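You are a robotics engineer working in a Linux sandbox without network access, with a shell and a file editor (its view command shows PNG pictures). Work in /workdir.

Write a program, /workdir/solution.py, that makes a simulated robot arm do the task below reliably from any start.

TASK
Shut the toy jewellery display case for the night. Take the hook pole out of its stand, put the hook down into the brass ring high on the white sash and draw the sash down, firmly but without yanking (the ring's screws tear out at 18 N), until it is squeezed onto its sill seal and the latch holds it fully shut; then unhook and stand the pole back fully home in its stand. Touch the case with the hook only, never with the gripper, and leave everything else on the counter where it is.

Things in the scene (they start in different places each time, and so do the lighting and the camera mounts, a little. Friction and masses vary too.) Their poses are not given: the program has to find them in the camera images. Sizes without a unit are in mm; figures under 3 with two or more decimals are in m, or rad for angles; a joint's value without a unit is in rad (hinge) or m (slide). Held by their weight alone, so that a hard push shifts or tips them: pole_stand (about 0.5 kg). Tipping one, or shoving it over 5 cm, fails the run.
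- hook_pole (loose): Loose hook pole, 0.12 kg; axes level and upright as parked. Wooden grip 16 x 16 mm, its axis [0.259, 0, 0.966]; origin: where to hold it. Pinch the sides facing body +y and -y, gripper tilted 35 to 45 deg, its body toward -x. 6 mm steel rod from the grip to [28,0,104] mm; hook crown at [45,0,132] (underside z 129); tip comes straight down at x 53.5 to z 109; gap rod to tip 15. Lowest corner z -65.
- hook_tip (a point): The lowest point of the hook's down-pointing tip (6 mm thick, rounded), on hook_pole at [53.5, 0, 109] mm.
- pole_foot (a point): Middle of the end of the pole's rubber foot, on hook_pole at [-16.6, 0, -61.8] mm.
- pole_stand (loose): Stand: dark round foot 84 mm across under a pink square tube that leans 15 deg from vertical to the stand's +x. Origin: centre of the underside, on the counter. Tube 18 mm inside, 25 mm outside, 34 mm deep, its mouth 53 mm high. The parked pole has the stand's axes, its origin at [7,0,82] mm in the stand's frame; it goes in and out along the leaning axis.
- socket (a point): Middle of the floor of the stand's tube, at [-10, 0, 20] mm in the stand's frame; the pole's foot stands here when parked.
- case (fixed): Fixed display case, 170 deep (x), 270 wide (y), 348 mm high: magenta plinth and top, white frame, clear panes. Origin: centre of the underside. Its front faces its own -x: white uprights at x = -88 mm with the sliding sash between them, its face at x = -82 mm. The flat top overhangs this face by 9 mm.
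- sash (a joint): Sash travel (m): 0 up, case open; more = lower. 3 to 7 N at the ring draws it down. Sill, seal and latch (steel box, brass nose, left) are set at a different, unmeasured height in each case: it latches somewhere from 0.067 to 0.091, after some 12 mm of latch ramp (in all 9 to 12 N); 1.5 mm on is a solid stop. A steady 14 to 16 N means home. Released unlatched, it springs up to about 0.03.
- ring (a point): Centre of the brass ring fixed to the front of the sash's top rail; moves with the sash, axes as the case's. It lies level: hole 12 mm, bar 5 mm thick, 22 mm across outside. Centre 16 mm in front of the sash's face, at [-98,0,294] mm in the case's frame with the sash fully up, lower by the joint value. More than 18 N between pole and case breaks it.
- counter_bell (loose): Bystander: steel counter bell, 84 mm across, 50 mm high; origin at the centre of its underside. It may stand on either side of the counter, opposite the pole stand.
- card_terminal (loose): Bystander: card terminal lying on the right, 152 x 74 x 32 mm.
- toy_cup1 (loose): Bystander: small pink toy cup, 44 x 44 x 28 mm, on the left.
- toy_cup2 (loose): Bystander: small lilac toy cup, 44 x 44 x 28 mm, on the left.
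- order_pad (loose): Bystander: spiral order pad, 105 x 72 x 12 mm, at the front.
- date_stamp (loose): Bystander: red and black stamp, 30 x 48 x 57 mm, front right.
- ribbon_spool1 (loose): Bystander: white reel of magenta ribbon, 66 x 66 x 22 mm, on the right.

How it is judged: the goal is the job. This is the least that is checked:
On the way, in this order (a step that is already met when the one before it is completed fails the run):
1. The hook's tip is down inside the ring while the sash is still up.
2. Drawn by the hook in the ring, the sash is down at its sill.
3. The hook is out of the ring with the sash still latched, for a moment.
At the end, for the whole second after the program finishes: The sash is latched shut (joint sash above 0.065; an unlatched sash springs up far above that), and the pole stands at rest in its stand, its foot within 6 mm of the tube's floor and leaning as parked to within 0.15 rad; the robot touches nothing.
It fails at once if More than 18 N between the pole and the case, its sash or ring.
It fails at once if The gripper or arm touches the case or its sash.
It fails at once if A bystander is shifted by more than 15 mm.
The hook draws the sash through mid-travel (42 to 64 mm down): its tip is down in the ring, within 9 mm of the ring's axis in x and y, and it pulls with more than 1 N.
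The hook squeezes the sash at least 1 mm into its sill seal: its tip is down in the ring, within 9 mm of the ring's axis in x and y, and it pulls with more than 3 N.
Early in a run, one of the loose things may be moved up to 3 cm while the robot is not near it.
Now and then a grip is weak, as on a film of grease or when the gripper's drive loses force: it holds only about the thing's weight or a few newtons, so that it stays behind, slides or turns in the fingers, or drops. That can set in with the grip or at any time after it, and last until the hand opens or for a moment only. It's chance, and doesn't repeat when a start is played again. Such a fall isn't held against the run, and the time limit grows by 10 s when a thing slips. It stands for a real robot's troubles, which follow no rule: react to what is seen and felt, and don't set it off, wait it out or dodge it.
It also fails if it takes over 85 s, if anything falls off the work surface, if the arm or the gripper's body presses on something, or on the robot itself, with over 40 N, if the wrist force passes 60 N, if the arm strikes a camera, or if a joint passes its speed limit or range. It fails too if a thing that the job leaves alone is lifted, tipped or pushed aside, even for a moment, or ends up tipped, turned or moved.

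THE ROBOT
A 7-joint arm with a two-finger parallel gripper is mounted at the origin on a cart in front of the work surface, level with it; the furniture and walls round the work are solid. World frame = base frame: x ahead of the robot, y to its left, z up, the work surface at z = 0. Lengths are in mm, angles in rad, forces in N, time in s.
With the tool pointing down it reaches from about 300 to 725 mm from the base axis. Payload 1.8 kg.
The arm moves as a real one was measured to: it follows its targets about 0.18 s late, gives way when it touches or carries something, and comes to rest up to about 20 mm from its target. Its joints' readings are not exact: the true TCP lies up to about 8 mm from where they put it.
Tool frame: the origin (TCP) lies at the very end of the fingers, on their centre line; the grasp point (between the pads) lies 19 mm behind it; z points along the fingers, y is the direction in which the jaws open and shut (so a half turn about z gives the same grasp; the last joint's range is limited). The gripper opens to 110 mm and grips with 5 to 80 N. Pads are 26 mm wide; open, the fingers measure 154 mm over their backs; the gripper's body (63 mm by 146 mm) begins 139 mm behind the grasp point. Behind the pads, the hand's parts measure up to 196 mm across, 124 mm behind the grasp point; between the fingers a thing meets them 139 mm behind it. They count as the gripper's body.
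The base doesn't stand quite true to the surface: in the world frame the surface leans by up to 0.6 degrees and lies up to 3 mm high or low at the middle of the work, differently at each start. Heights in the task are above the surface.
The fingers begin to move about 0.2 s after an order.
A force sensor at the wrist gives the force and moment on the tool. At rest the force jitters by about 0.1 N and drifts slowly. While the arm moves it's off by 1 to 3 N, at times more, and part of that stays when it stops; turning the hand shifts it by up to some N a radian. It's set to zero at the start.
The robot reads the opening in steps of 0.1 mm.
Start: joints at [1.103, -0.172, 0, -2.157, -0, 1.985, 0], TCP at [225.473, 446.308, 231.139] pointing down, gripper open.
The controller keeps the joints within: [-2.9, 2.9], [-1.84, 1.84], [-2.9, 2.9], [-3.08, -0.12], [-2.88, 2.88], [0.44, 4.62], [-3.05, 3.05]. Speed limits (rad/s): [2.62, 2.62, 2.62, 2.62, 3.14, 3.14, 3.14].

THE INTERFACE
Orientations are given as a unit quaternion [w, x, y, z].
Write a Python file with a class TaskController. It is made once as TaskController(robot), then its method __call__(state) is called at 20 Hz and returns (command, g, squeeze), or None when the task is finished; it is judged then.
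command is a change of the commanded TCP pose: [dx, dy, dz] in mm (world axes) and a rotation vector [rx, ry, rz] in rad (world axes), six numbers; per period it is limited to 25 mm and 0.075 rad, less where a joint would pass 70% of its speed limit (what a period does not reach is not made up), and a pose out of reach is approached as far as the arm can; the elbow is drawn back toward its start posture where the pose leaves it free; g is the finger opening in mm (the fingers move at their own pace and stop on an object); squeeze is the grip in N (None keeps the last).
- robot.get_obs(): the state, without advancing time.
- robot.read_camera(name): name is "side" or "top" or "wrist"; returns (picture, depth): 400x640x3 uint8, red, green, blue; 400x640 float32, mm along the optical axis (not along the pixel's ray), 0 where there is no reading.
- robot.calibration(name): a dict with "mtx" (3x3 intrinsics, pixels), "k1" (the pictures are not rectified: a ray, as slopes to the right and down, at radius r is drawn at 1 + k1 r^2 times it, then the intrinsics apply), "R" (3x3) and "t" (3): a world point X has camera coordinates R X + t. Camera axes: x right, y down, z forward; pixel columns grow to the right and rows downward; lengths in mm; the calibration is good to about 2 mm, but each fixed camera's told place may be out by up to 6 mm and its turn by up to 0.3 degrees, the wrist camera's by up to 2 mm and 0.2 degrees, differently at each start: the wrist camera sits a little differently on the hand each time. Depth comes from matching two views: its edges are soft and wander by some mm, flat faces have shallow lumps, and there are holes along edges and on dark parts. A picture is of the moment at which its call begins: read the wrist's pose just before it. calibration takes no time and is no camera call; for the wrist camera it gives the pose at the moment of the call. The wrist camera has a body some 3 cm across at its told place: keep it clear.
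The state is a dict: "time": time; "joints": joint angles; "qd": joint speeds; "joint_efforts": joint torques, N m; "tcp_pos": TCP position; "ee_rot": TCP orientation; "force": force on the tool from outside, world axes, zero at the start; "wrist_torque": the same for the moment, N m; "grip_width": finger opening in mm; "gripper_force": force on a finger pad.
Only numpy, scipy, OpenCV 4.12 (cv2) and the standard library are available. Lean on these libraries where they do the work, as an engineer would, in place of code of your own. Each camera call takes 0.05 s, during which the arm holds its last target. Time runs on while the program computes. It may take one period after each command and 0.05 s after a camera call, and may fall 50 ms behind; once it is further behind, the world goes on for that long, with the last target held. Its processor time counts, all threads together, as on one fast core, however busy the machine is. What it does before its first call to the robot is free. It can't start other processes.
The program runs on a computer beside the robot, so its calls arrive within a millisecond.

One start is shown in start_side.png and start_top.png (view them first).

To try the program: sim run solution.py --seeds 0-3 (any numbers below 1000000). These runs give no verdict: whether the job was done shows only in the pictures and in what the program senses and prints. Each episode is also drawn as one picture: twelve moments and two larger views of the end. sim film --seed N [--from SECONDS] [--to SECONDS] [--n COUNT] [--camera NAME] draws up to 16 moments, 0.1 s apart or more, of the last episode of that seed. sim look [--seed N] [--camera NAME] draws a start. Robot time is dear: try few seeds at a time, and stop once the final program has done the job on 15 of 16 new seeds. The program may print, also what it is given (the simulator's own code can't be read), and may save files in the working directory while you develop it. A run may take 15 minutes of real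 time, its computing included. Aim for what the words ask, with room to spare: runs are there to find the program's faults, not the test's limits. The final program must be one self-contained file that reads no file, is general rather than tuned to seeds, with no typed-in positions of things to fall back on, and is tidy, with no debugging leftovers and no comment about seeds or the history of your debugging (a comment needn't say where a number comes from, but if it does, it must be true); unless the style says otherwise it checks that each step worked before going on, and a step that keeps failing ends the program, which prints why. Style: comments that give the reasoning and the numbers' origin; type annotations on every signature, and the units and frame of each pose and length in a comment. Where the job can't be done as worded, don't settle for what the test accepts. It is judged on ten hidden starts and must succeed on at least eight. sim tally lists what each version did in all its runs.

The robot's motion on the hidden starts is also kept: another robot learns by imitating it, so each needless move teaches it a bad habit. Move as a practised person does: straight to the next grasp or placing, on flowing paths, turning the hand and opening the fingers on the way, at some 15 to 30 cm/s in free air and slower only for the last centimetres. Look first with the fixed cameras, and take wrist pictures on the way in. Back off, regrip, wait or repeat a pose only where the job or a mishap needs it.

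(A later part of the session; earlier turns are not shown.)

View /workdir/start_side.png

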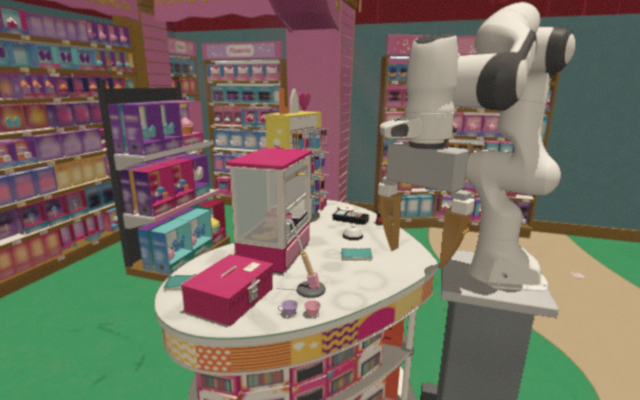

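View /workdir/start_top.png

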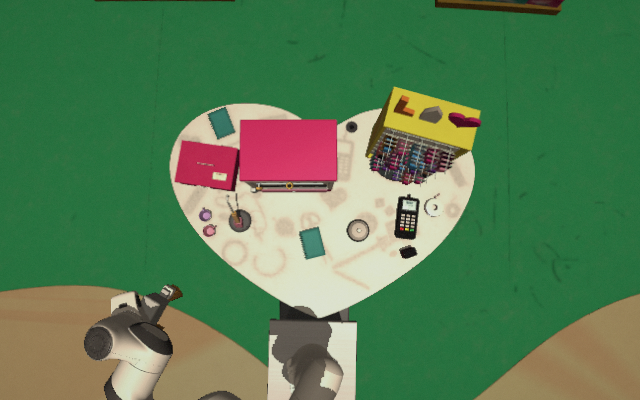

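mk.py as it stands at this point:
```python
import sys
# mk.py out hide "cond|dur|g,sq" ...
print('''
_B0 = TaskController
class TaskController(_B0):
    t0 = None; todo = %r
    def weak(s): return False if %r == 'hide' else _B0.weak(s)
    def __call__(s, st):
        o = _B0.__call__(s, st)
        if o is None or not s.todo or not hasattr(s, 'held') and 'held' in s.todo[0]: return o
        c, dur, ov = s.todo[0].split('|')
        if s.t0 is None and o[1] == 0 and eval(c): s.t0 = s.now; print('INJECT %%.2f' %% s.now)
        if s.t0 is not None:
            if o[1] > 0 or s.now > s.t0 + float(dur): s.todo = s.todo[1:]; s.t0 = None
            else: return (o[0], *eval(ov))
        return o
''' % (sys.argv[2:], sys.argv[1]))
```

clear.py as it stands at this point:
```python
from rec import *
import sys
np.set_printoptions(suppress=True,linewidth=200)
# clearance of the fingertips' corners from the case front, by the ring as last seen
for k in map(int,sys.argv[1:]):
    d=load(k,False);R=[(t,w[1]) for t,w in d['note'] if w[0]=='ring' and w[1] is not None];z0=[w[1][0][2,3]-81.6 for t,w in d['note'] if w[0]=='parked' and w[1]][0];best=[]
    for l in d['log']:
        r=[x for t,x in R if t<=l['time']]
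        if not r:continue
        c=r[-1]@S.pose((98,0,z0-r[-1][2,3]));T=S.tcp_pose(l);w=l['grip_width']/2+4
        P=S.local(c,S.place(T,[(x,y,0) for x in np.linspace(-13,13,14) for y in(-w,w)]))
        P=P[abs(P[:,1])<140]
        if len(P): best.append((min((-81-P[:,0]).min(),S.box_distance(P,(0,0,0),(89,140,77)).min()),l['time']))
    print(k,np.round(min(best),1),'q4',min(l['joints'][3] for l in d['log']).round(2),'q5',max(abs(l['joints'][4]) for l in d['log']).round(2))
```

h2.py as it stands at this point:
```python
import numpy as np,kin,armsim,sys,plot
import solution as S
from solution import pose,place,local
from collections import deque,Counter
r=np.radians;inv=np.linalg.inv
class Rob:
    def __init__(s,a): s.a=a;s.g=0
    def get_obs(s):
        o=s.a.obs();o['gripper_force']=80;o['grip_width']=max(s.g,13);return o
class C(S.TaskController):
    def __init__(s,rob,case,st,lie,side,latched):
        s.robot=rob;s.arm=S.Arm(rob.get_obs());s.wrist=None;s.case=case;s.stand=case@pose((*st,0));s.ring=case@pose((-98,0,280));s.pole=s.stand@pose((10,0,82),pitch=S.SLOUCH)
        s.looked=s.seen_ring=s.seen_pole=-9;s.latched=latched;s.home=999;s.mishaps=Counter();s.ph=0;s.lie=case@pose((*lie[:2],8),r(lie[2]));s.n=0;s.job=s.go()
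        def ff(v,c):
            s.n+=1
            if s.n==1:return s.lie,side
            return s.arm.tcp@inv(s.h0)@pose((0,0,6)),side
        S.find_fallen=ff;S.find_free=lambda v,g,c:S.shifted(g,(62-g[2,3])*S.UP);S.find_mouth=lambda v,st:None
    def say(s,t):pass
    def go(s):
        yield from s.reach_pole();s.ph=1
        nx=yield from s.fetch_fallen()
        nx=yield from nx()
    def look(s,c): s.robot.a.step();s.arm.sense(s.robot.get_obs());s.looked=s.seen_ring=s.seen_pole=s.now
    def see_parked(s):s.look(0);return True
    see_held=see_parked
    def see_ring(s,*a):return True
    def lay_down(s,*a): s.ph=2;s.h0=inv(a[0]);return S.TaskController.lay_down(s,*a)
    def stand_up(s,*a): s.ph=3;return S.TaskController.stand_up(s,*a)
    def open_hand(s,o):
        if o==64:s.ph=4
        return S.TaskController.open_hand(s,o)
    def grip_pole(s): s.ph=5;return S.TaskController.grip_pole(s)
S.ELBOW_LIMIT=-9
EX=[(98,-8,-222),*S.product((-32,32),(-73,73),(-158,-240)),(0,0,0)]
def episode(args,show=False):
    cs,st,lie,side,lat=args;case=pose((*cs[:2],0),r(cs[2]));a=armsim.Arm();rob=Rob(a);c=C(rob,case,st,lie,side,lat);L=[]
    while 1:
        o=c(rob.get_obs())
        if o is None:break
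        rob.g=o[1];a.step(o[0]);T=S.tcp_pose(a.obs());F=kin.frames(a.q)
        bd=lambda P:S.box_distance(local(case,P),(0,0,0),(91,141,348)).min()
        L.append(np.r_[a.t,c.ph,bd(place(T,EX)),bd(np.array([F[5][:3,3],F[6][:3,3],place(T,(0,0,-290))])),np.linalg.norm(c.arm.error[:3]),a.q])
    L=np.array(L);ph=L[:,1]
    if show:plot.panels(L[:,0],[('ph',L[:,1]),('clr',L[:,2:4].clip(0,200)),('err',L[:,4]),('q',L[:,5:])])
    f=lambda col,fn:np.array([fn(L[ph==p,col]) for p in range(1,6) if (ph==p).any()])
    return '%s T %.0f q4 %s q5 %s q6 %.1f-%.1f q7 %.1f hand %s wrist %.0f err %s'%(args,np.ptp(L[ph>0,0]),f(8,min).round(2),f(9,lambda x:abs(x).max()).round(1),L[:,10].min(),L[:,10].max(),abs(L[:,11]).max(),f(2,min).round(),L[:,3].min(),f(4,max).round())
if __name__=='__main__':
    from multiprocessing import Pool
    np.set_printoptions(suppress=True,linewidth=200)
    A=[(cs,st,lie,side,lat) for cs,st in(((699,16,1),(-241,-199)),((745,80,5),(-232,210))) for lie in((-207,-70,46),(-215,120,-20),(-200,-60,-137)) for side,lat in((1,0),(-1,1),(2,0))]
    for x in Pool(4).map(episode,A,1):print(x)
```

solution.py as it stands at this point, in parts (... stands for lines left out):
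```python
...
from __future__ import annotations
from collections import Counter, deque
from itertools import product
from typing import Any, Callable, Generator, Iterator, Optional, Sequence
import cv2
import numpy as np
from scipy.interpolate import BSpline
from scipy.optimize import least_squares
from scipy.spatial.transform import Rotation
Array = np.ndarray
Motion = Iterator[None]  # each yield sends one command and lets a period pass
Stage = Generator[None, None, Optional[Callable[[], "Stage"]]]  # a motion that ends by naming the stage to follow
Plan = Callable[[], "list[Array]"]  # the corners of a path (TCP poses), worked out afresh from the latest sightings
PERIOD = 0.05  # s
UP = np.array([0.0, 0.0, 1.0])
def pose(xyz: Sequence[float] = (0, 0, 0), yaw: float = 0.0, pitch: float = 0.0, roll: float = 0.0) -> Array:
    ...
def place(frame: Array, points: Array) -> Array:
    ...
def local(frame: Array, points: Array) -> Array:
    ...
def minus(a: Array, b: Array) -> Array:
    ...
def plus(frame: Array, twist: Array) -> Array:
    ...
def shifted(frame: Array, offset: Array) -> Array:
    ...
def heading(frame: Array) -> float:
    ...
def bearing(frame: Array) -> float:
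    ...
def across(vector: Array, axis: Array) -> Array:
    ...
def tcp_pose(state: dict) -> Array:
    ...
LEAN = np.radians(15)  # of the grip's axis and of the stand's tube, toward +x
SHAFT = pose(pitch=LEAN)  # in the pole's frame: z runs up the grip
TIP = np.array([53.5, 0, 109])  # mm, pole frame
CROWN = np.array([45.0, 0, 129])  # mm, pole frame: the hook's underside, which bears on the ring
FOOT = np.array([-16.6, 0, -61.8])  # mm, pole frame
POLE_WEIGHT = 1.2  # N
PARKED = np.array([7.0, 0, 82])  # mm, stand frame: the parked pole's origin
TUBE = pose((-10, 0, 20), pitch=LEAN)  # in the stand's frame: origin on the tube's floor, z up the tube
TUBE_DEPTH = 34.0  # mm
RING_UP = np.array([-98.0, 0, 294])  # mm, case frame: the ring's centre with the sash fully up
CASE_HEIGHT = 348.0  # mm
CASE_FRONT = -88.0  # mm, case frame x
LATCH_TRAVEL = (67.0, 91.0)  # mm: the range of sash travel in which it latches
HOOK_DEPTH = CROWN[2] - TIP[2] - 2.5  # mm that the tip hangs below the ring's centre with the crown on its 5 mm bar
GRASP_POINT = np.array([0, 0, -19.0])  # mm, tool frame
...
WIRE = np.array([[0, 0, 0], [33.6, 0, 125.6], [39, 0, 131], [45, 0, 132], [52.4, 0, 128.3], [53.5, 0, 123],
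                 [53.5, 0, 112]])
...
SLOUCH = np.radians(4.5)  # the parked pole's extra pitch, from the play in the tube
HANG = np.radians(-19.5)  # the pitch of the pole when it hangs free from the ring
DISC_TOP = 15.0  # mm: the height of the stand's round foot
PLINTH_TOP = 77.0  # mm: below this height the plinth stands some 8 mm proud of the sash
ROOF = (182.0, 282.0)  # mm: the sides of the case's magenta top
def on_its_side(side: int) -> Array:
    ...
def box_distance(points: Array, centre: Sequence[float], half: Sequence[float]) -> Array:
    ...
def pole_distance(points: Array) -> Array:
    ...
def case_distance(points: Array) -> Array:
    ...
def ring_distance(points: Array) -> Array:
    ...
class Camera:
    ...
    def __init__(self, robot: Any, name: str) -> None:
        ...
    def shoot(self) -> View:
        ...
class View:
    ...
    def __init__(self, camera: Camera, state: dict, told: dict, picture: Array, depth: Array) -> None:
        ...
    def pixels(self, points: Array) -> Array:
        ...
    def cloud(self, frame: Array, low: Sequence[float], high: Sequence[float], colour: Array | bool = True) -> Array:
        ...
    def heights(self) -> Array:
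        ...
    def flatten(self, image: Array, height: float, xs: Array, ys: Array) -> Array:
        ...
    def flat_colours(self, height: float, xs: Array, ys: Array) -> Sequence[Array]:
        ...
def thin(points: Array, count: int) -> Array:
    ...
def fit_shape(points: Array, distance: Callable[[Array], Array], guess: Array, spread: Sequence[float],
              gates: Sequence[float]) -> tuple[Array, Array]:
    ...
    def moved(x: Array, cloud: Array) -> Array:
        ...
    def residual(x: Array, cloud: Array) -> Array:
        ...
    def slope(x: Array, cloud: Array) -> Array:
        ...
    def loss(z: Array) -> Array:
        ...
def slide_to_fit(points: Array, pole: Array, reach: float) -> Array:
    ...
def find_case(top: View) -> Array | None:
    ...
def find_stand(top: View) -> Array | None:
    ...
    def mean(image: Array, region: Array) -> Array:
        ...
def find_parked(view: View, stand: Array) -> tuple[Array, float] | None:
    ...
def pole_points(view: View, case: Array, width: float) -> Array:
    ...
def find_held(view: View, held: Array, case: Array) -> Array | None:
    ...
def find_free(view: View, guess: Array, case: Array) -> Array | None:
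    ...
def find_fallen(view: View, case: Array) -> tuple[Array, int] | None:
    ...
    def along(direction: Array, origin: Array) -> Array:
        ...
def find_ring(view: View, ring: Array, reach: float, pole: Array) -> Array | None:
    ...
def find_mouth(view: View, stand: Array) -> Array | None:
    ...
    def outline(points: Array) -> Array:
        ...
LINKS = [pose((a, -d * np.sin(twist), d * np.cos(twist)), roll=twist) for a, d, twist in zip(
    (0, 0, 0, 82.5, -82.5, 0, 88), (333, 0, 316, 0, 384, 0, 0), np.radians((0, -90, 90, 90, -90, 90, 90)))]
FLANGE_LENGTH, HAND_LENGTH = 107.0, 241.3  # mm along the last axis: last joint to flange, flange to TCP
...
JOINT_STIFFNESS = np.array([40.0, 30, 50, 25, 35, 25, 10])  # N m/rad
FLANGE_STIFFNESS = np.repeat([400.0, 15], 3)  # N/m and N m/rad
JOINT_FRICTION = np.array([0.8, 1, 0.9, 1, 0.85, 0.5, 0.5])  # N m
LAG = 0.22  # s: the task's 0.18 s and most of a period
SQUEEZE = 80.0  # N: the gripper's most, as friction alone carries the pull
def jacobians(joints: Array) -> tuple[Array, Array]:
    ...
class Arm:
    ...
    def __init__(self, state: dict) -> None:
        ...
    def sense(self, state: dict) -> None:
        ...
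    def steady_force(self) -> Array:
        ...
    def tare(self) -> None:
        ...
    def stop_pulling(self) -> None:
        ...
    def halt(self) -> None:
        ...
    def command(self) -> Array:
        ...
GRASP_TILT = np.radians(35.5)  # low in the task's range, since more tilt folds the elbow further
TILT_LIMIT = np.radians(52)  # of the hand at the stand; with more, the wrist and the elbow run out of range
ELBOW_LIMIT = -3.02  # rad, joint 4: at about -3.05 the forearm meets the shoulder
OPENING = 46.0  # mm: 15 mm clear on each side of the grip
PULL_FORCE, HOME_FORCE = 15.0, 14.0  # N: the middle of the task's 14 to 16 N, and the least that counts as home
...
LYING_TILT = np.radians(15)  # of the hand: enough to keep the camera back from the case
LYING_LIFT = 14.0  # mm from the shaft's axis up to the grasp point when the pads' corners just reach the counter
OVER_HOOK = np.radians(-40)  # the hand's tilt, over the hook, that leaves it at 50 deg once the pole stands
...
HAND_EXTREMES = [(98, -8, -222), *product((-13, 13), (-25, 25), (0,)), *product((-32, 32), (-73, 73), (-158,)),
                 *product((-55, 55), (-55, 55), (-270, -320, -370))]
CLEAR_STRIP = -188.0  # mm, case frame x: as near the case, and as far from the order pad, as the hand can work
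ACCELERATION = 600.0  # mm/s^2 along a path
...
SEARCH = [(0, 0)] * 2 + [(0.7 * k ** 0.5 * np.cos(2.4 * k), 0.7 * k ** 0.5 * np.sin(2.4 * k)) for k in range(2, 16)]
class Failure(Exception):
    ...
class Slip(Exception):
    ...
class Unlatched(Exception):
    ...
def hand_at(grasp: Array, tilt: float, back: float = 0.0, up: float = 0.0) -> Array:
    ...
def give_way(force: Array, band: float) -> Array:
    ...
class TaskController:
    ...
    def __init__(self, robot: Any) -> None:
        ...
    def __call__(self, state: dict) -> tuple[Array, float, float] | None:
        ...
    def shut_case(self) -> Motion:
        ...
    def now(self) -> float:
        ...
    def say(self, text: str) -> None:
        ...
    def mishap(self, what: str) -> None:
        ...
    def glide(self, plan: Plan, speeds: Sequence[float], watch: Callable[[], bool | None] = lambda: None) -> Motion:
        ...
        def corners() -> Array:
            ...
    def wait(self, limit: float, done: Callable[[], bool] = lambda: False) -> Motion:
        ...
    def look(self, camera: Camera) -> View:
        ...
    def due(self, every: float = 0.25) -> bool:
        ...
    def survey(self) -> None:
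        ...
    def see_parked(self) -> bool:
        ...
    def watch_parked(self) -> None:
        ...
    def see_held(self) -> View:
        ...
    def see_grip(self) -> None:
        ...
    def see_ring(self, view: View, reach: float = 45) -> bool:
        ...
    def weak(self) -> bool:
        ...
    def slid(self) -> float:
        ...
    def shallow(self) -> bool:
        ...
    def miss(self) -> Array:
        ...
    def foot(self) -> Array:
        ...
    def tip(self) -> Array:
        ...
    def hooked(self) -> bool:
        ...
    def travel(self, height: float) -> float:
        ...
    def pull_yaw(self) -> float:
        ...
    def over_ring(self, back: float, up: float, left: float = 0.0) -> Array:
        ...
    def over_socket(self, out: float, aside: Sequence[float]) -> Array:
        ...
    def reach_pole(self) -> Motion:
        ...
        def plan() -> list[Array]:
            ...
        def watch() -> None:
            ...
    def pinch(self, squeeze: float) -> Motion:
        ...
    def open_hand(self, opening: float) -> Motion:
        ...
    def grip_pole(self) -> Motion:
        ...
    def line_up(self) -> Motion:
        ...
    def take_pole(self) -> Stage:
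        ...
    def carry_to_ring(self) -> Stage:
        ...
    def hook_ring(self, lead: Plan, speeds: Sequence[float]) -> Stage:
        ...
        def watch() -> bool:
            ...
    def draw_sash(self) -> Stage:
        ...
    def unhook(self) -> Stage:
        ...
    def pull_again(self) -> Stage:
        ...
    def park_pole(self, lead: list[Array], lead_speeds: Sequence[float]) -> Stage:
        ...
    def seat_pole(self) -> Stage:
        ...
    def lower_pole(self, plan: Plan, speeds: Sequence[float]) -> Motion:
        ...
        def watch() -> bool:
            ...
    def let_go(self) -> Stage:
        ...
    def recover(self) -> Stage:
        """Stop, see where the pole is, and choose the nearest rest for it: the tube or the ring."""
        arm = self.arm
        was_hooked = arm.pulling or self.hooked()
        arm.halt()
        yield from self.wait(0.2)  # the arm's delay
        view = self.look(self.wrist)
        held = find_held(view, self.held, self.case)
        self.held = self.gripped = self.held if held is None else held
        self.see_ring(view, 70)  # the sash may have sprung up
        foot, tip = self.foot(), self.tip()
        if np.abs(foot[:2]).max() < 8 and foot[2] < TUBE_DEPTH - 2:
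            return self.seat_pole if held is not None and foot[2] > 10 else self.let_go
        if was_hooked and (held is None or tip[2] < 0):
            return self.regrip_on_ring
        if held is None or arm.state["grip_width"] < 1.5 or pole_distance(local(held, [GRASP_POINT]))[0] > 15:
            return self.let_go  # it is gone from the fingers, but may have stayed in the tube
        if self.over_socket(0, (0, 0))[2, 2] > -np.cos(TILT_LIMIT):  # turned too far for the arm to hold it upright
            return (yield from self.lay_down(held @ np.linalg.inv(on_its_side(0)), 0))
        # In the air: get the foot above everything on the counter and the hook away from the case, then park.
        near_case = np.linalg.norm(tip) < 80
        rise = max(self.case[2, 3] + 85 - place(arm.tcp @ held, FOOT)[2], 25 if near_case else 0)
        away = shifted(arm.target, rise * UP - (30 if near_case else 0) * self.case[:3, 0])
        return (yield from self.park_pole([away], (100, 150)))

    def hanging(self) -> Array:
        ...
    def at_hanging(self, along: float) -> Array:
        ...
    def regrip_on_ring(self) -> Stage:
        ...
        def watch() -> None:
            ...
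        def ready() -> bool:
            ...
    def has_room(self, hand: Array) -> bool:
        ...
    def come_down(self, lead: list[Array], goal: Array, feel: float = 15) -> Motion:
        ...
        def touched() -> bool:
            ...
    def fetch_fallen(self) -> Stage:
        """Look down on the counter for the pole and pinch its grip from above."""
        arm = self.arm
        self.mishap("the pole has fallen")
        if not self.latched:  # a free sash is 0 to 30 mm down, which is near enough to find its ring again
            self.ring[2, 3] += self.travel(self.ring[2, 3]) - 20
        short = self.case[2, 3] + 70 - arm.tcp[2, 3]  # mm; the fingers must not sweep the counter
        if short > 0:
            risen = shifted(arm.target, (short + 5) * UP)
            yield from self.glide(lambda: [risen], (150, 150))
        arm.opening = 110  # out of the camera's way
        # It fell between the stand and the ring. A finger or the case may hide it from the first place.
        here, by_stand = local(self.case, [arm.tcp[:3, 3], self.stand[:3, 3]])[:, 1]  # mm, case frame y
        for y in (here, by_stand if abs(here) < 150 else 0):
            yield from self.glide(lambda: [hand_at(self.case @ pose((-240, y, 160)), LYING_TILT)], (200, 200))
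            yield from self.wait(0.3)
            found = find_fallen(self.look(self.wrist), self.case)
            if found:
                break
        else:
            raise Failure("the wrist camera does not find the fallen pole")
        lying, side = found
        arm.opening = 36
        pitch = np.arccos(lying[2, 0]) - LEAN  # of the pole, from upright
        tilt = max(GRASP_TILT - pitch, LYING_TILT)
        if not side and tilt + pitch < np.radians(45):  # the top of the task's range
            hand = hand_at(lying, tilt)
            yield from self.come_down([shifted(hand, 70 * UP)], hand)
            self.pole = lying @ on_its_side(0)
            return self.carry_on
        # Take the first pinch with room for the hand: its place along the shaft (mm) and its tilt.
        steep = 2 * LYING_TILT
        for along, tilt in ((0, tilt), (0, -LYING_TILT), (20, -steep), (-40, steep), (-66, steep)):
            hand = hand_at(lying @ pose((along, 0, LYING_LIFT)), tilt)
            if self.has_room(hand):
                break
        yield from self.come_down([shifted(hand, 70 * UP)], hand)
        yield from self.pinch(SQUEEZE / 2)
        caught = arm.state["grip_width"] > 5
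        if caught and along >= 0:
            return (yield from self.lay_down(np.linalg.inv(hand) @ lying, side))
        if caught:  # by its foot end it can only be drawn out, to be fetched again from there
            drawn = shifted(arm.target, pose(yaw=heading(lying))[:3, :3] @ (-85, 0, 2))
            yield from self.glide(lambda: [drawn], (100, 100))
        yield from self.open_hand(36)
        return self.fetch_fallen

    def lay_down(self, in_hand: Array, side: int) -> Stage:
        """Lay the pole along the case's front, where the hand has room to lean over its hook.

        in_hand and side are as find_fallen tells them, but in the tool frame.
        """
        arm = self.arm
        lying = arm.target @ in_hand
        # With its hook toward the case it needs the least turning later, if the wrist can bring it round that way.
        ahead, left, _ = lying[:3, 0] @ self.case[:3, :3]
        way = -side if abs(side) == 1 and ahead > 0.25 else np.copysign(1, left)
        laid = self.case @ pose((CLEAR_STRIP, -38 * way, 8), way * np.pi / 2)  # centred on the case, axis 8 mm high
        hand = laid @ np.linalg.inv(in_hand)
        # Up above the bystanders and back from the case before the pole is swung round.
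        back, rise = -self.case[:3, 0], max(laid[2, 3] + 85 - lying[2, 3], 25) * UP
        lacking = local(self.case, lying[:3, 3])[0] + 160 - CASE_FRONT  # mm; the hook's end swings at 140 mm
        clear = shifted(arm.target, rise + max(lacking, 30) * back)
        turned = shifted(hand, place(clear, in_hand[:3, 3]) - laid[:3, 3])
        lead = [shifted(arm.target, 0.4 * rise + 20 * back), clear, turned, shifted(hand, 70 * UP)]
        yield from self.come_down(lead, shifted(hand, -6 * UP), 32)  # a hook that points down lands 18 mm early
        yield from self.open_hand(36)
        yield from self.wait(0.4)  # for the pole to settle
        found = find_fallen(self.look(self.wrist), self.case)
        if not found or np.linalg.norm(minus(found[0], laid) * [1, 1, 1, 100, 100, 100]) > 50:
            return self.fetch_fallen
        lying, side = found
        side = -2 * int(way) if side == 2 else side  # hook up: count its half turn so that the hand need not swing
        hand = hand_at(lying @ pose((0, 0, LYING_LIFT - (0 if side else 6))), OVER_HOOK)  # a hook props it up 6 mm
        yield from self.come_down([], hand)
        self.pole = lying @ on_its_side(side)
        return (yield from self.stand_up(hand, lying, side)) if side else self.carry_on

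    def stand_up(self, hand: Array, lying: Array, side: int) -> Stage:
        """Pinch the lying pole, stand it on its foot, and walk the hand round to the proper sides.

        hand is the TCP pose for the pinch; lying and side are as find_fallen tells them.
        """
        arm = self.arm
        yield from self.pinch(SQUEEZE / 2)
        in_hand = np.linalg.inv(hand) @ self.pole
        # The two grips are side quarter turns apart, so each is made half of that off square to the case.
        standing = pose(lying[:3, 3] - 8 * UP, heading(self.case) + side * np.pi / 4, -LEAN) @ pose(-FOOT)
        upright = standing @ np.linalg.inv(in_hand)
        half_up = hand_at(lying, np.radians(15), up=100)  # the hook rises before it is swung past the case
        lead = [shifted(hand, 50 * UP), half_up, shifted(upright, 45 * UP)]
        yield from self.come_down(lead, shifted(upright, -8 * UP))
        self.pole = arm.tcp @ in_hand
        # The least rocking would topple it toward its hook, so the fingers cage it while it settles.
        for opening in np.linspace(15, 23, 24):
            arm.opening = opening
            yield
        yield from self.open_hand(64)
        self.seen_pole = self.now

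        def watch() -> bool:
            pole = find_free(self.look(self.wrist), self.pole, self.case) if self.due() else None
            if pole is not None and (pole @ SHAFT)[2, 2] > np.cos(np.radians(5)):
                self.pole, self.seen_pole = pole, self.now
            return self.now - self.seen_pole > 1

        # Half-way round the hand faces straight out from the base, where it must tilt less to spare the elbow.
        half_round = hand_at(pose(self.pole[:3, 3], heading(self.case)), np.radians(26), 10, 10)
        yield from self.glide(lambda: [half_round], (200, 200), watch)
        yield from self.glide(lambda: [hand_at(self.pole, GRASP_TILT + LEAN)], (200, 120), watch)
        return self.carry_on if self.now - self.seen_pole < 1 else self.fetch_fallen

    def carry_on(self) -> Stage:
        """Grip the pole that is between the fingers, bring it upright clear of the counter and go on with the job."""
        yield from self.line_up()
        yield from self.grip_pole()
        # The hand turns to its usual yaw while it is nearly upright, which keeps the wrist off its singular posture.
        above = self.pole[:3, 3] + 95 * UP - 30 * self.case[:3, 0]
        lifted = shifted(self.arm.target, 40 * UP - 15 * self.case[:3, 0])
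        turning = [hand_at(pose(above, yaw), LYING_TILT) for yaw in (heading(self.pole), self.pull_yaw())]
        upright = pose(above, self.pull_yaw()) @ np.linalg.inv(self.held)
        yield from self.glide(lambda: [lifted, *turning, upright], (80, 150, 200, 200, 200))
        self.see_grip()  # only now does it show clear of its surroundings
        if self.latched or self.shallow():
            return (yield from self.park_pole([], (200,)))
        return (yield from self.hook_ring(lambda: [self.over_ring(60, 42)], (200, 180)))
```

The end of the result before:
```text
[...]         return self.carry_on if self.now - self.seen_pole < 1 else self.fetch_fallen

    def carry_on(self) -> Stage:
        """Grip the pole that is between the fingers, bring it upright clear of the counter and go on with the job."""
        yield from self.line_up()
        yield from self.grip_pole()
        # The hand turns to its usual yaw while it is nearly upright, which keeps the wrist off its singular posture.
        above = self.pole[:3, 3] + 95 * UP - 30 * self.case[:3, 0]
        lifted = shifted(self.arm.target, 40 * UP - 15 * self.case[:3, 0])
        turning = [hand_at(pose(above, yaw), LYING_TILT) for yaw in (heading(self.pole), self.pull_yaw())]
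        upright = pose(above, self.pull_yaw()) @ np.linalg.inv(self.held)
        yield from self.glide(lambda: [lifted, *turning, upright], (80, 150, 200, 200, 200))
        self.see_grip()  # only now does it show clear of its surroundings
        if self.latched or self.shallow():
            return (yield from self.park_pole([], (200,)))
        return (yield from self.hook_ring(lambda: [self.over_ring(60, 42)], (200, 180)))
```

```bash
cd /workdir && python - <<'EOF'
h=open('h2.py').read()
h=h.replace("        nx=yield from nx()\n","        nx=yield from nx()\n        if not s.latched:\n            s.ring[2,3]=215;yield from s.glide(lambda:[s.over_ring(0,-17)],(60,60));s.latched=True;s.home=999;s.ph=6;yield from s.unhook()\n")
h=h.replace("range(1,6)","range(1,7)").replace("((1,0),(-1,1),(2,0))","((1,0),(-1,0))").replace("(-215,120,-20),","").replace("(((699,16,1),(-241,-199)),((745,80,5),(-232,210)))","(((699,16,1),(-241,-199)),((741,47,-7),(-221,-259)),((715,87,5),(-232,200)),((745,30,4),(-260,260)))").replace("for lie in((-207,-70,46),(-200,-60,-137))","for lie in((-207,-70,20),)")
h=h.replace("return '%s T %.0f q4 %s q5 %s q6 %.1f-%.1f q7 %.1f hand %s wrist %.0f err %s'%(args,","return '%s T %.0f q4 %s q5 %s q6 %.1f-%.1f q7 %.1f hand %s wrist %.0f err %s'%((cs,side),")
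open('h3.py','w').write(h)
s=open('solution.py').read()
import os
for name,way,tilt in (('short','-side',26),('long','side',26),('long18','side',18)):
    os.makedirs('/tmp/v_'+name,exist_ok=True)
    open('/tmp/v_%s/solution.py'%name,'w').write(s.replace("way = -side if","way = %s if"%way).replace("np.radians(26), 10, 10","np.radians(%d), 10, 10"%tilt))
    os.system('cp h3.py kin.py armsim.py plot.py /tmp/v_%s/'%name)
EOF
for v in short long long18; do echo $v; (cd /tmp/v_$v; OMP_NUM_THREADS=1 python h3.py | sed 's/hand.*err/err/'); done
```

```text
short
((699, 16, 1), 1) T 38 q4 [-2.89 -2.79 -2.6  -2.74 -2.59 -2.63] q5 [0.6 0.8 1.5 2.6 2.9 2.2] q6 2.0-3.9 q7 2.6 err [ 5.  8.  8. 10. 10.  5.]
((699, 16, 1), -1) T 37 q4 [-2.89 -2.72 -2.61 -2.76 -2.57 -2.65] q5 [0.6 0.8 1.5 2.5 4.6 4.7] q6 2.0-3.9 q7 5.4 err [ 5. 10.  7.  9. 22.  6.]
((741, 47, -7), 1) T 38 q4 [-2.84 -2.7  -2.28 -2.56 -2.45 -2.67] q5 [0.3 1.  1.2 2.9 2.8 2.3] q6 2.0-3.9 q7 2.7 err [ 5.  8.  8.  8. 18.  6.]
((741, 47, -7), -1) T 36 q4 [-2.84 -2.67 -2.61 -2.59 -2.5  -2.65] q5 [0.3 0.6 1.9 2.2 2.5 1.8] q6 2.0-4.3 q7 2.6 err [ 5.  8.  7.  6.  9. 13.]
((715, 87, 5), 1) T 39 q4 [-2.64 -2.73 -2.51 -2.68 -2.48 -2.42] q5 [1.6 0.8 1.5 2.6 4.3 2.4] q6 2.0-3.9 q7 5.0 err [ 4.  8.  8. 10. 14.  4.]
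((715, 87, 5), -1) T 38 q4 [-2.64 -2.67 -2.58 -2.82 -2.92 -2.77] q5 [1.6 0.8 1.6 1.8 0.5 0.2] q6 2.0-3.4 q7 2.5 err [ 4.  9.  7. 11. 10.  6.]
((745, 30, 4), 1) T 39 q4 [-2.57 -2.64 -2.5  -2.71 -2.31 -2.37] q5 [1.5 0.7 1.6 1.8 2.8 1.9] q6 2.0-3.9 q7 3.2 err [5. 8. 7. 6. 8. 4.]
((745, 30, 4), -1) T 36 q4 [-2.57 -2.56 -2.45 -2.67 -2.4  -2.39] q5 [1.5 0.8 1.5 1.6 2.6 2.1] q6 2.0-4.0 q7 2.5 err [ 5.  9.  7.  5. 14.  5.]
long
((699, 16, 1), 1) T 38 q4 [-2.89 -2.72 -2.93 -2.91 -2.93 -2.86] q5 [0.6 0.8 0.8 0.7 0.5 0.2] q6 2.0-3.5 q7 2.1 err [ 5. 10.  7. 11. 11.  6.]
((699, 16, 1), -1) T 40 q4 [-2.89 -2.79 -2.92 -2.91 -2.92 -2.78] q5 [0.6 0.8 0.9 0.8 1.6 1.6] q6 2.0-3.5 q7 2.1 err [ 5.  8.  8. 11. 11.  7.]
((741, 47, -7), 1) T 41 q4 [-2.84 -2.67 -2.68 -2.62 -2.44 -2.65] q5 [0.3 0.6 1.4 2.6 2.9 2.4] q6 2.0-3.9 q7 2.5 err [ 5.  8.  7. 10. 17.  6.]
((741, 47, -7), -1) T 41 q4 [-2.84 -2.7  -2.62 -2.58 -2.83 -2.74] q5 [0.3 1.  2.5 2.3 1.6 1.8] q6 2.0-3.4 q7 2.7 err [ 5.  8.  8.  9. 10.  7.]
((715, 87, 5), 1) T 38 q4 [-2.64 -2.67 -2.87 -2.84 -2.76 -2.71] q5 [1.6 0.8 0.8 1.1 1.7 1.7] q6 2.0-3.4 q7 2.0 err [ 4.  9.  7. 10. 13.  7.]
((715, 87, 5), -1) T 38 q4 [-2.64 -2.73 -2.86 -2.85 -2.82 -2.7 ] q5 [1.6 0.8 0.9 0.8 0.8 0.8] q6 2.0-3.5 q7 2.1 err [ 4.  8.  8. 10. 12.  5.]
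((745, 30, 4), 1) T 40 q4 [-2.57 -2.56 -2.81 -2.77 -2.67 -2.61] q5 [1.5 0.8 0.8 0.5 1.6 1.5] q6 2.0-3.5 q7 2.0 err [ 5.  9.  7. 10. 10.  7.]
((745, 30, 4), -1) T 41 q4 [-2.57 -2.64 -2.79 -2.76 -2.67 -2.63] q5 [1.5 0.7 0.7 1.8 1.8 1.5] q6 2.0-3.4 q7 2.5 err [ 5.  8.  7. 12.  9.  6.]
long18
((699, 16, 1), 1) T 37 q4 [-2.89 -2.72 -2.93 -2.87 -2.85 -2.77] q5 [0.6 0.8 0.8 1.6 1.6 1.6] q6 2.0-3.4 q7 2.5 err [ 5. 10.  7. 12. 13.  7.]
((699, 16, 1), -1) T 39 q4 [-2.89 -2.79 -2.92 -2.87 -2.97 -2.86] q5 [0.6 0.8 0.9 1.6 1.5 0.2] q6 2.0-3.4 q7 2.5 err [ 5.  8.  8. 12. 10.  6.]
((741, 47, -7), 1) T 40 q4 [-2.84 -2.67 -2.68 -2.68 -2.8  -2.73] q5 [0.3 0.6 1.4 2.  1.9 1.8] q6 2.0-3.4 q7 2.6 err [ 5.  8.  7.  6. 13.  7.]
((741, 47, -7), -1) T 42 q4 [-2.84 -2.7  -2.62 -2.55 -2.83 -2.75] q5 [0.3 1.  2.5 2.3 1.6 1.8] q6 2.0-3.4 q7 2.7 err [ 5.  8.  8. 10. 10.  7.]
((715, 87, 5), 1) T 39 q4 [-2.64 -2.67 -2.87 -2.8  -2.91 -2.76] q5 [1.6 0.8 0.8 1.6 1.6 0.3] q6 2.0-3.3 q7 2.5 err [ 4.  9.  7. 11.  9.  6.]
((715, 87, 5), -1) T 39 q4 [-2.64 -2.73 -2.86 -2.81 -2.76 -2.68] q5 [1.6 0.8 0.9 1.5 1.5 1.5] q6 2.0-3.4 q7 2.5 err [ 4.  8.  8. 11. 13.  6.]
((745, 30, 4), 1) T 40 q4 [-2.57 -2.56 -2.81 -2.74 -2.77 -2.72] q5 [1.5 0.8 0.8 1.7 1.7 0.2] q6 1.9-3.4 q7 2.5 err [ 5.  9.  7. 11.  9.  5.]
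((745, 30, 4), -1) T 40 q4 [-2.57 -2.64 -2.79 -2.72 -2.67 -2.63] q5 [1.5 0.7 0.7 1.8 1.8 1.5] q6 2.0-3.3 q7 2.4 err [ 5.  8.  7. 11.  9.  6.]
```

```bash
cd /workdir && python - <<'EOF'
import os
s=open('solution.py').read()
def rep(a,b):
    global s
    assert s.count(a)==1,a
    s=s.replace(a,b)
rep("""        half_up = hand_at(lying, np.radians(15), up=100)  # the hook rises before it is swung past the case
        lead = [shifted(hand, 50 * UP), half_up, shifted(upright, 45 * UP)]
""","""        # The hand is swung round while it is nearly upright: the hook is then well up, and the wrist at ease.
        swing = [hand_at(pose(lying[:3, 3], yaw), LYING_TILT, up=100)
                 for yaw in (heading(lying), heading(self.case) - side * np.pi / 4)]
        lead = [shifted(hand, 50 * UP), *swing, shifted(upright, 45 * UP)]
""")
rep("""it must tilt less to spare the elbow.
        half_round = hand_at(pose(self.pole[:3, 3], heading(self.case)), np.radians(26), 10, 10)""","""it must tilt less to spare the joints.
        half_round = hand_at(pose(self.pole[:3, 3], heading(self.case)), LYING_TILT, 25, 25)""")
open('solution.py','w').write(s)
for name,way in (('short','-side'),('long','side')):
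    open('/tmp/v_%s/solution.py'%name,'w').write(s.replace("way = -side if","way = %s if"%way))
EOF
for v in short long; do echo $v; (cd /tmp/v_$v; OMP_NUM_THREADS=1 python h3.py ); done
```

```text
short
((699, 16, 1), 1) T 36 q4 [-2.89 -2.79 -2.61 -2.88 -2.99 -2.87] q5 [0.6 0.8 1.5 1.5 0.2 0.2] q6 2.0-3.4 q7 2.6 hand [78. 22. 19. 80. 44. 46.] wrist 92 err [ 5.  8.  8.  9. 11.  6.]
((699, 16, 1), -1) T 36 q4 [-2.89 -2.72 -2.62 -2.87 -2.9  -2.78] q5 [0.6 0.8 1.5 1.6 1.6 1.7] q6 2.0-3.3 q7 2.6 hand [78. 21. 19. 81. 44. 43.] wrist 92 err [ 5. 10.  7.  9. 13.  7.]
((741, 47, -7), 1) T 39 q4 [-2.84 -2.7  -2.3  -2.68 -2.8  -2.73] q5 [0.3 1.  1.2 2.2 2.1 1.8] q6 2.0-3.4 q7 2.6 hand [77. 21. 20. 81. 45. 43.] wrist 92 err [ 5.  8.  8.  6. 10.  7.]
((741, 47, -7), -1) T 39 q4 [-2.84 -2.67 -2.62 -2.7  -2.87 -2.74] q5 [0.3 0.6 1.9 1.9 1.7 1.9] q6 2.0-3.4 q7 2.6 hand [77. 21. 19. 79. 42. 40.] wrist 92 err [ 5.  8.  7.  8. 12.  7.]
((715, 87, 5), 1) T 39 q4 [-2.64 -2.73 -2.53 -2.74 -2.86 -2.71] q5 [1.6 0.8 1.5 1.8 1.8 1.6] q6 2.0-3.1 q7 2.6 hand [77. 22. 19. 80. 46. 46.] wrist 92 err [ 4.  8.  8.  7. 12.  6.]
((715, 87, 5), -1) T 37 q4 [-2.64 -2.67 -2.59 -2.72 -2.86 -2.68] q5 [1.6 0.8 1.6 1.7 1.7 1.6] q6 2.0-3.1 q7 2.5 hand [77. 21. 19. 81. 44. 43.] wrist 92 err [ 4.  9.  7.  7. 11.  8.]
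((745, 30, 4), 1) T 39 q4 [-2.57 -2.64 -2.51 -2.64 -2.79 -2.66] q5 [1.5 0.7 1.6 1.7 1.7 1.5] q6 2.0-3.0 q7 2.5 hand [77. 22. 20. 80. 46. 45.] wrist 92 err [ 5.  8.  7.  7. 12.  7.]
((745, 30, 4), -1) T 37 q4 [-2.57 -2.56 -2.46 -2.65 -2.76 -2.65] q5 [1.5 0.8 1.5 1.8 1.8 1.5] q6 2.0-3.1 q7 2.5 hand [77. 22. 20. 81. 46. 45.] wrist 92 err [ 5.  9.  7.  7. 11.  7.]
long
((699, 16, 1), 1) T 37 q4 [-2.89 -2.72 -2.68 -2.79 -2.95 -2.86] q5 [0.6 0.8 1.7 1.8 0.4 0.4] q6 2.0-3.3 q7 2.6 hand [78. 21. 19. 79. 42. 44.] wrist 92 err [ 5. 10.  7.  7. 12.  6.]
((699, 16, 1), -1) T 40 q4 [-2.89 -2.79 -2.69 -2.78 -2.97 -2.84] q5 [0.6 0.8 1.7 1.8 0.9 0.8] q6 2.0-3.3 q7 2.6 hand [78. 22. 19. 80. 43. 43.] wrist 92 err [ 5.  8.  8.  7. 11.  6.]
((741, 47, -7), 1) T 39 q4 [-2.84 -2.67 -2.44 -2.7  -2.82 -2.73] q5 [0.3 0.6 1.4 1.9 1.9 1.8] q6 2.0-3.4 q7 2.6 hand [77. 21. 19. 81. 45. 43.] wrist 92 err [ 5.  8.  7.  6. 13.  7.]
((741, 47, -7), -1) T 42 q4 [-2.84 -2.7  -2.61 -2.68 -2.82 -2.8 ] q5 [0.3 1.  2.1 2.2 1.2 0.4] q6 2.0-3.4 q7 2.6 hand [77. 21. 20. 79. 44. 46.] wrist 92 err [ 5.  8. 10.  9.  9.  6.]
((715, 87, 5), 1) T 40 q4 [-2.64 -2.67 -2.61 -2.71 -2.92 -2.75] q5 [1.6 0.8 1.6 1.7 1.6 0.4] q6 2.0-3.3 q7 2.6 hand [77. 21. 19. 80. 44. 46.] wrist 92 err [ 4.  9.  7.  7. 10.  6.]
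((715, 87, 5), -1) T 40 q4 [-2.64 -2.73 -2.64 -2.72 -2.79 -2.68] q5 [1.6 0.8 1.8 1.8 1.6 1.6] q6 2.0-3.1 q7 2.6 hand [77. 22. 19. 79. 44. 44.] wrist 92 err [ 4.  8.  8.  8. 13.  7.]
((745, 30, 4), 1) T 40 q4 [-2.57 -2.56 -2.56 -2.65 -2.83 -2.66] q5 [1.5 0.8 1.8 1.8 1.5 1.5] q6 2.0-3.1 q7 2.5 hand [77. 22. 20. 79. 45. 44.] wrist 92 err [5. 9. 7. 8. 9. 7.]
((745, 30, 4), -1) T 40 q4 [-2.57 -2.64 -2.54 -2.64 -2.72 -2.64] q5 [1.5 0.7 1.6 1.7 1.6 1.5] q6 2.0-3.0 q7 2.5 hand [77. 22. 20. 79. 45. 44.] wrist 92 err [ 5.  8.  7.  8. 13.  6.]
```

```bash
cd /workdir && python - <<'EOF'
s=open('solution.py').read()
def rep(a,b):
    global s
    assert s.count(a)==1,a
    s=s.replace(a,b)
rep("self.lay_down(held @ np.linalg.inv(on_its_side(0)), 0)","self.lay_down(held @ np.linalg.inv(on_its_side(0)))")
rep("self.lay_down(np.linalg.inv(hand) @ lying, side)","self.lay_down(np.linalg.inv(hand) @ lying)")
rep("def lay_down(self, in_hand: Array, side: int)","def lay_down(self, in_hand: Array)")
rep("in_hand and side are as find_fallen tells them, but in the tool frame.","in_hand is its pose as find_fallen tells it, but in the tool frame.")
rep("""        # With its hook toward the case it needs the least turning later, if the wrist can bring it round that way.
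        ahead, left, _ = lying[:3, 0] @ self.case[:3, :3]
        way = -side if abs(side) == 1 and ahead > 0.25 else np.copysign(1, left)
""","""        way = 1 if lying[:3, 0] @ self.case[:3, 1] > 0 else -1  # hook end to the left or right: the shorter turn
""")
rep("side = -2 * int(way) if","side = -2 * way if")
rep("""        above = self.pole[:3, 3] + 95 * UP - 30 * self.case[:3, 0]
        lifted = shifted(self.arm.target, 40 * UP - 15 * self.case[:3, 0])
        turning = [hand_at(pose(above, yaw), LYING_TILT) for yaw in (heading(self.pole), self.pull_yaw())]
""","""        above, back = self.pole[:3, 3] + 95 * UP, -self.case[:3, 0]
        lifted = shifted(self.arm.target, 40 * UP + 15 * back)
        turning = [hand_at(pose(above + 30 * back, yaw), LYING_TILT) for yaw in (heading(self.pole), self.pull_yaw())]
""")
rep("""        if not found or np.linalg.norm(minus(found[0], laid) * [1, 1, 1, 100, 100, 100]) > 50:
""","""        if not found or np.linalg.norm(minus(found[0], laid) * [1, 1, 1, 100, 100, 100]) > 50:  # 50 mm or 0.5 rad
""")
open('solution.py','w').write(s)
EOF
awk 'length>120{print FILENAME": "FNR": "length}' solution.py; OMP_NUM_THREADS=1 python h3.py | cut -c1-120
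python mk.py hide "s.latched and abs(s.foot()[1])<40 and s.foot()[2]>42 and 'held'|99|15.99,5" > injC.py
python mk.py hide "s.arm.pulling and s.tip()[2]<-14 and s.travel(s.ring[2,3])>45 and 'held'|99|15.85,5" > injD.py
cat solution.py injC.py devtail.py > devA.py; cat solution.py injD.py devtail.py > devB.py
(sim run devA.py --seeds 4 > A.txt 2>&1 &  sleep 2; sim run devB.py --seeds 12 > B.txt 2>&1; wait); echo; cat A.txt B.txt | sed 's/tip \[.*\] F/F/' | grep -v " free \["; OMP_NUM_THREADS=1 python clear.py -2 -1
```

```text
((699, 16, 1), 1) T 38 q4 [-2.89 -2.72 -2.68 -2.79 -2.85 -2.86] q5 [0.6 0.8 1.7 1.8 0.5 0.5] q6 2.0-3.3 q7 2.6 hand [78.
((699, 16, 1), -1) T 36 q4 [-2.89 -2.72 -2.62 -2.87 -2.85 -2.78] q5 [0.6 0.8 1.5 1.6 1.6 1.7] q6 2.0-3.3 q7 2.6 hand [78
((741, 47, -7), 1) T 39 q4 [-2.84 -2.67 -2.44 -2.7  -2.71 -2.73] q5 [0.3 0.6 1.4 1.9 1.9 1.8] q6 2.0-3.4 q7 2.6 hand [77
((741, 47, -7), -1) T 38 q4 [-2.84 -2.67 -2.62 -2.7  -2.77 -2.73] q5 [0.3 0.6 1.9 1.9 1.7 1.9] q6 2.0-3.4 q7 2.6 hand [7
((715, 87, 5), 1) T 40 q4 [-2.64 -2.67 -2.61 -2.71 -2.82 -2.75] q5 [1.6 0.8 1.6 1.7 1.6 0.5] q6 2.0-3.3 q7 2.6 hand [77.
((715, 87, 5), -1) T 37 q4 [-2.64 -2.67 -2.59 -2.72 -2.76 -2.68] q5 [1.6 0.8 1.6 1.7 1.7 1.6] q6 2.0-3.1 q7 2.5 hand [77
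((745, 30, 4), 1) T 40 q4 [-2.57 -2.56 -2.56 -2.65 -2.72 -2.66] q5 [1.5 0.8 1.8 1.8 1.5 1.5] q6 2.0-3.1 q7 2.5 hand [77.
((745, 30, 4), -1) T 38 q4 [-2.57 -2.56 -2.46 -2.65 -2.66 -2.64] q5 [1.5 0.8 1.5 1.8 1.8 1.5] q6 2.0-3.1 q7 2.5 hand [77

seed 4: ran (77.88 s, 0.83 s of it while the program computed)
  peaks (forces smoothed over 0.04 s; joint_speed as a share of its limit): {'wrist_N': 12.94, 'joint_speed': 0.59}
  printed:
    /workdir/data/r_1799222978718_4183.pkl
       5.20 grasped F [-0.1  0.  -1.5] grasp@ [-0.1 -0.2 -1.9] tcp/case [-186.9 -258.1   64.3]
       8.20 over ring F [0. 0. 0.] grasp@ [ 0.  -0.7 -2.1] tcp/case [-134.4  -17.3  161.4]
    12.8 s: the sash is home, 72 mm down, under 14.0 N
       13.05 home F [-0.2  0.6  7.8] grasp@ [-0.  -0.7 -2. ] tcp/case [-133.8  -16.8   79.3]
       13.05 lower F [-0.2  0.6  7.8] grasp@ [-0.  -0.7 -2. ] tcp/case [-133.8  -16.8   79.3]
    INJECT 15.50
    16.0 s: the pole slid in the fingers on the way back
       16.00 recover F [-0.5 -1.1  1.2] grasp@ [-13.7   0.1  26.9] tcp/case [-179.4 -265.4  125. ]
       16.25 stopped F [-1.   0.3  0.7] grasp@ [-13.7   0.1  26.9] tcp/case [-181.6 -261.4  120.1]
       16.25 open F [-1.   0.3  0.7] grasp@ [-13.7   0.1  26.9] tcp/case [-181.6 -261.4  120.1]
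       17.50 fetch F [-0.4 -0.   1.7] grasp@ [-13.7   0.1  26.9] tcp/case [-199.1 -268.9  162.8]
    17.5 s: the pole has fallen
       18.55 fallen [-135.3 -222.3    7.1   -1.1   -0.    -0. ] 0.0
       18.55 down F [-0.8 -0.2  1.5] grasp@ [-13.7   0.1  26.9] tcp/case [-234.5 -271.6  138.7]
       21.87 lay F [-0.3  0.3  0.6] grasp@ [-13.7   0.1  26.9] tcp/case [-130.  -222.1    2.8]
       21.87 down F [-0.3  0.3  0.6] grasp@ [-13.7   0.1  26.9] tcp/case [-130.  -222.1    2.8]
       27.62 open F [-0.9 -0.2  3.2] grasp@ [-13.7   0.1  26.9] tcp/case [-187.8  -32.9    1.2]
       28.37 fallen [-188.7  -25.9    5.9   82.9    0.8    0. ] 2.0
       28.37 down F [-0.3  0.   2.5] grasp@ [-13.7   0.1  26.9] tcp/case [-187.6  -32.9    1.3]
       32.23 stand up F [-0.2 -0.3  2.4] grasp@ [-13.7   0.1  26.9] tcp/case [-188.5  -38.7    7.1]
       32.53 down F [ 0.2 -0.6  1.4] grasp@ [-13.7   0.1  26.9] tcp/case [-188.3  -38.3    7.4]
       37.98 open F [-0.  -0.2  0.5] grasp@ [-13.7   0.1  26.9] tcp/case [-188.4  -24.5   41.2]
       38.28 free None 
       38.58 free None 
       38.88 free None 
       39.18 free None 
       39.28 fetch F [-1.1  0.9  0.5] grasp@ [-13.7   0.1  26.9] tcp/case [-197.4  -25.    48.2]
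    39.3 s: the pole has fallen
       41.93 fallen [-185.6  -27.2    7.7   84.3    0.9   -0. ] 2.0
       41.93 down F [-0.4  0.2  1.3] grasp@ [-13.7   0.1  26.9] tcp/case [-234.7  -29.7  143.4]
       46.73 lay F [0.  0.5 1.1] grasp@ [-13.7   0.1  26.9] tcp/case [-185.7  -22.2    3. ]
       46.73 down F [0.  0.5 1.1] grasp@ [-13.7   0.1  26.9] tcp/case [-185.7  -22.2    3. ]
       50.13 open F [-1.1 -0.4  3.5] grasp@ [-13.7   0.1  26.9] tcp/case [-187.4  -32.4    2.9]
       50.88 fallen [-186.9  -34.1    6.1   84.     0.8   -0. ] 2.0
       50.88 down F [-0.2  0.2  1.8] grasp@ [-13.7   0.1  26.9] tcp/case [-187.2  -32.5    3.1]
       54.78 stand up F [-0.6 -0.5  1.3] grasp@ [-13.7   0.1  26.9] tcp/case [-186.6  -47.     6.6]
       55.08 down F [-0.4 -0.3  1.7] grasp@ [-13.7   0.1  26.9] tcp/case [-186.4  -46.6    6.8]
       60.13 open F [-0.2  0.5  2.3] grasp@ [-13.7   0.1  26.9] tcp/case [-186.8  -33.4   46.9]
       66.58 close F [-0.1  1.6  2.7] grasp@ [-13.7   0.1  26.9] tcp/case [-178.5  -45.2   53.1]
       71.08 lower F [-1.1 -0.8 -1.2] grasp@ [-2.8 -0.4  0. ] tcp/case [-173.8  -30.   141.1]
       75.38 stopped F [-2.1  0.8  5.1] grasp@ [-2.8 -0.6  0.3] tcp/case [-198.7 -264.5   67. ]
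       75.38 open F [-2.1  0.8  5.1] grasp@ [-2.8 -0.6  0.3] tcp/case [-198.7 -264.5   67. ]
    76.6 s: done: the sash is latched and the pole is in its stand, 1.1 mm from fully home
seed 4 drawn, picture: /workdir/pics/film_43_4.png
1 run
seed 12: ran (38.43 s, 0.33 s of it while the program computed)
  peaks (forces smoothed over 0.04 s; joint_speed as a share of its limit): {'wrist_N': 14.39, 'joint_speed': 0.41}
  printed:
    /workdir/data/r_1799222980670_4190.pkl
       5.03 grasped F [ 0.3  0.  -1.6] grasp@ [ 0.5 -0.2 -0.7] tcp/case [-173.9 -303.    66.3]
       8.63 over ring F [0. 0. 0.] grasp@ [ 0.3 -0.6 -1. ] tcp/case [-133.3  -18.5  169.1]
    INJECT 10.78
    11.4 s: the pole slid in the fingers on the pull
       11.38 recover F [0.5 1.2 4.2] grasp@ [ -2.2  -1.  -11.5] tcp/case [-136.2  -19.6   82.5]
       11.63 regrip F [-0.1  0.5  1.9] grasp@ [ -3.1  -1.1 -15.7] tcp/case [-135.7  -17.8   81.1]
       13.78 open F [-0.6 -0.4  1. ] grasp@ [ -3.1   0.1 -15.1] tcp/case [-99.1  -1.1  82.4]
       14.78 close F [-0.1  0.2  2. ] grasp@ [-2.6  0.9 -0.5] tcp/case [-93.3   0.7  97.8]
       17.73 over ring F [-0.  -0.5 -0.3] grasp@ [-6.5 -0.4  0.1] tcp/case [-142.3  -19.8  112.6]
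    21.4 s: the pole slid in the fingers on the pull
       21.43 recover F [ 2.2  0.3 13.9] grasp@ [-8.7 -0.4 -3.8] tcp/case [-140.3  -17.4   74.1]
       21.68 regrip F [ 0.6 -1.2  8.9] grasp@ [-8.8 -0.7 -3.7] tcp/case [-140.2  -17.2   74.4]
       24.73 open F [ 1.3 -0.2  0.6] grasp@ [-8.3 -0.4 -3.9] tcp/case [-103.3   -2.3   80.2]
       25.48 close F [-0.1 -0.2  1.1] grasp@ [-8.9  2.   1.6] tcp/case [-96.   -0.6  82.1]
       28.48 over ring F [ 0.1  0.2 -0.4] grasp@ [-4.1 -0.6  7.5] tcp/case [-138.9  -18.3   91.9]
    30.6 s: the sash is home, 71 mm down, under 13.8 N
       30.88 home F [2.7 0.3 8.2] grasp@ [-4.3  0.   7.5] tcp/case [-137.9  -19.9   86.8]
       30.88 lower F [2.7 0.3 8.2] grasp@ [-4.3  0.   7.5] tcp/case [-137.9  -19.9   86.8]
       36.13 stopped F [-0.5  0.6  3.5] grasp@ [-4.4 -0.6  7.6] tcp/case [-188.9 -305.1   71.4]
       36.13 open F [-0.5  0.6  3.5] grasp@ [-4.4 -0.6  7.6] tcp/case [-188.9 -305.1   71.4]
    37.1 s: done: the sash is latched and the pole is in its stand, 0.3 mm from fully home
seed 12 drawn, picture: /workdir/pics/film_44_12.png
1 run
-2 [29.8 11.8] q4 -2.83 q5 1.16
-1 [ 2.7 14.7] q4 -2.92 q5 1.98
```

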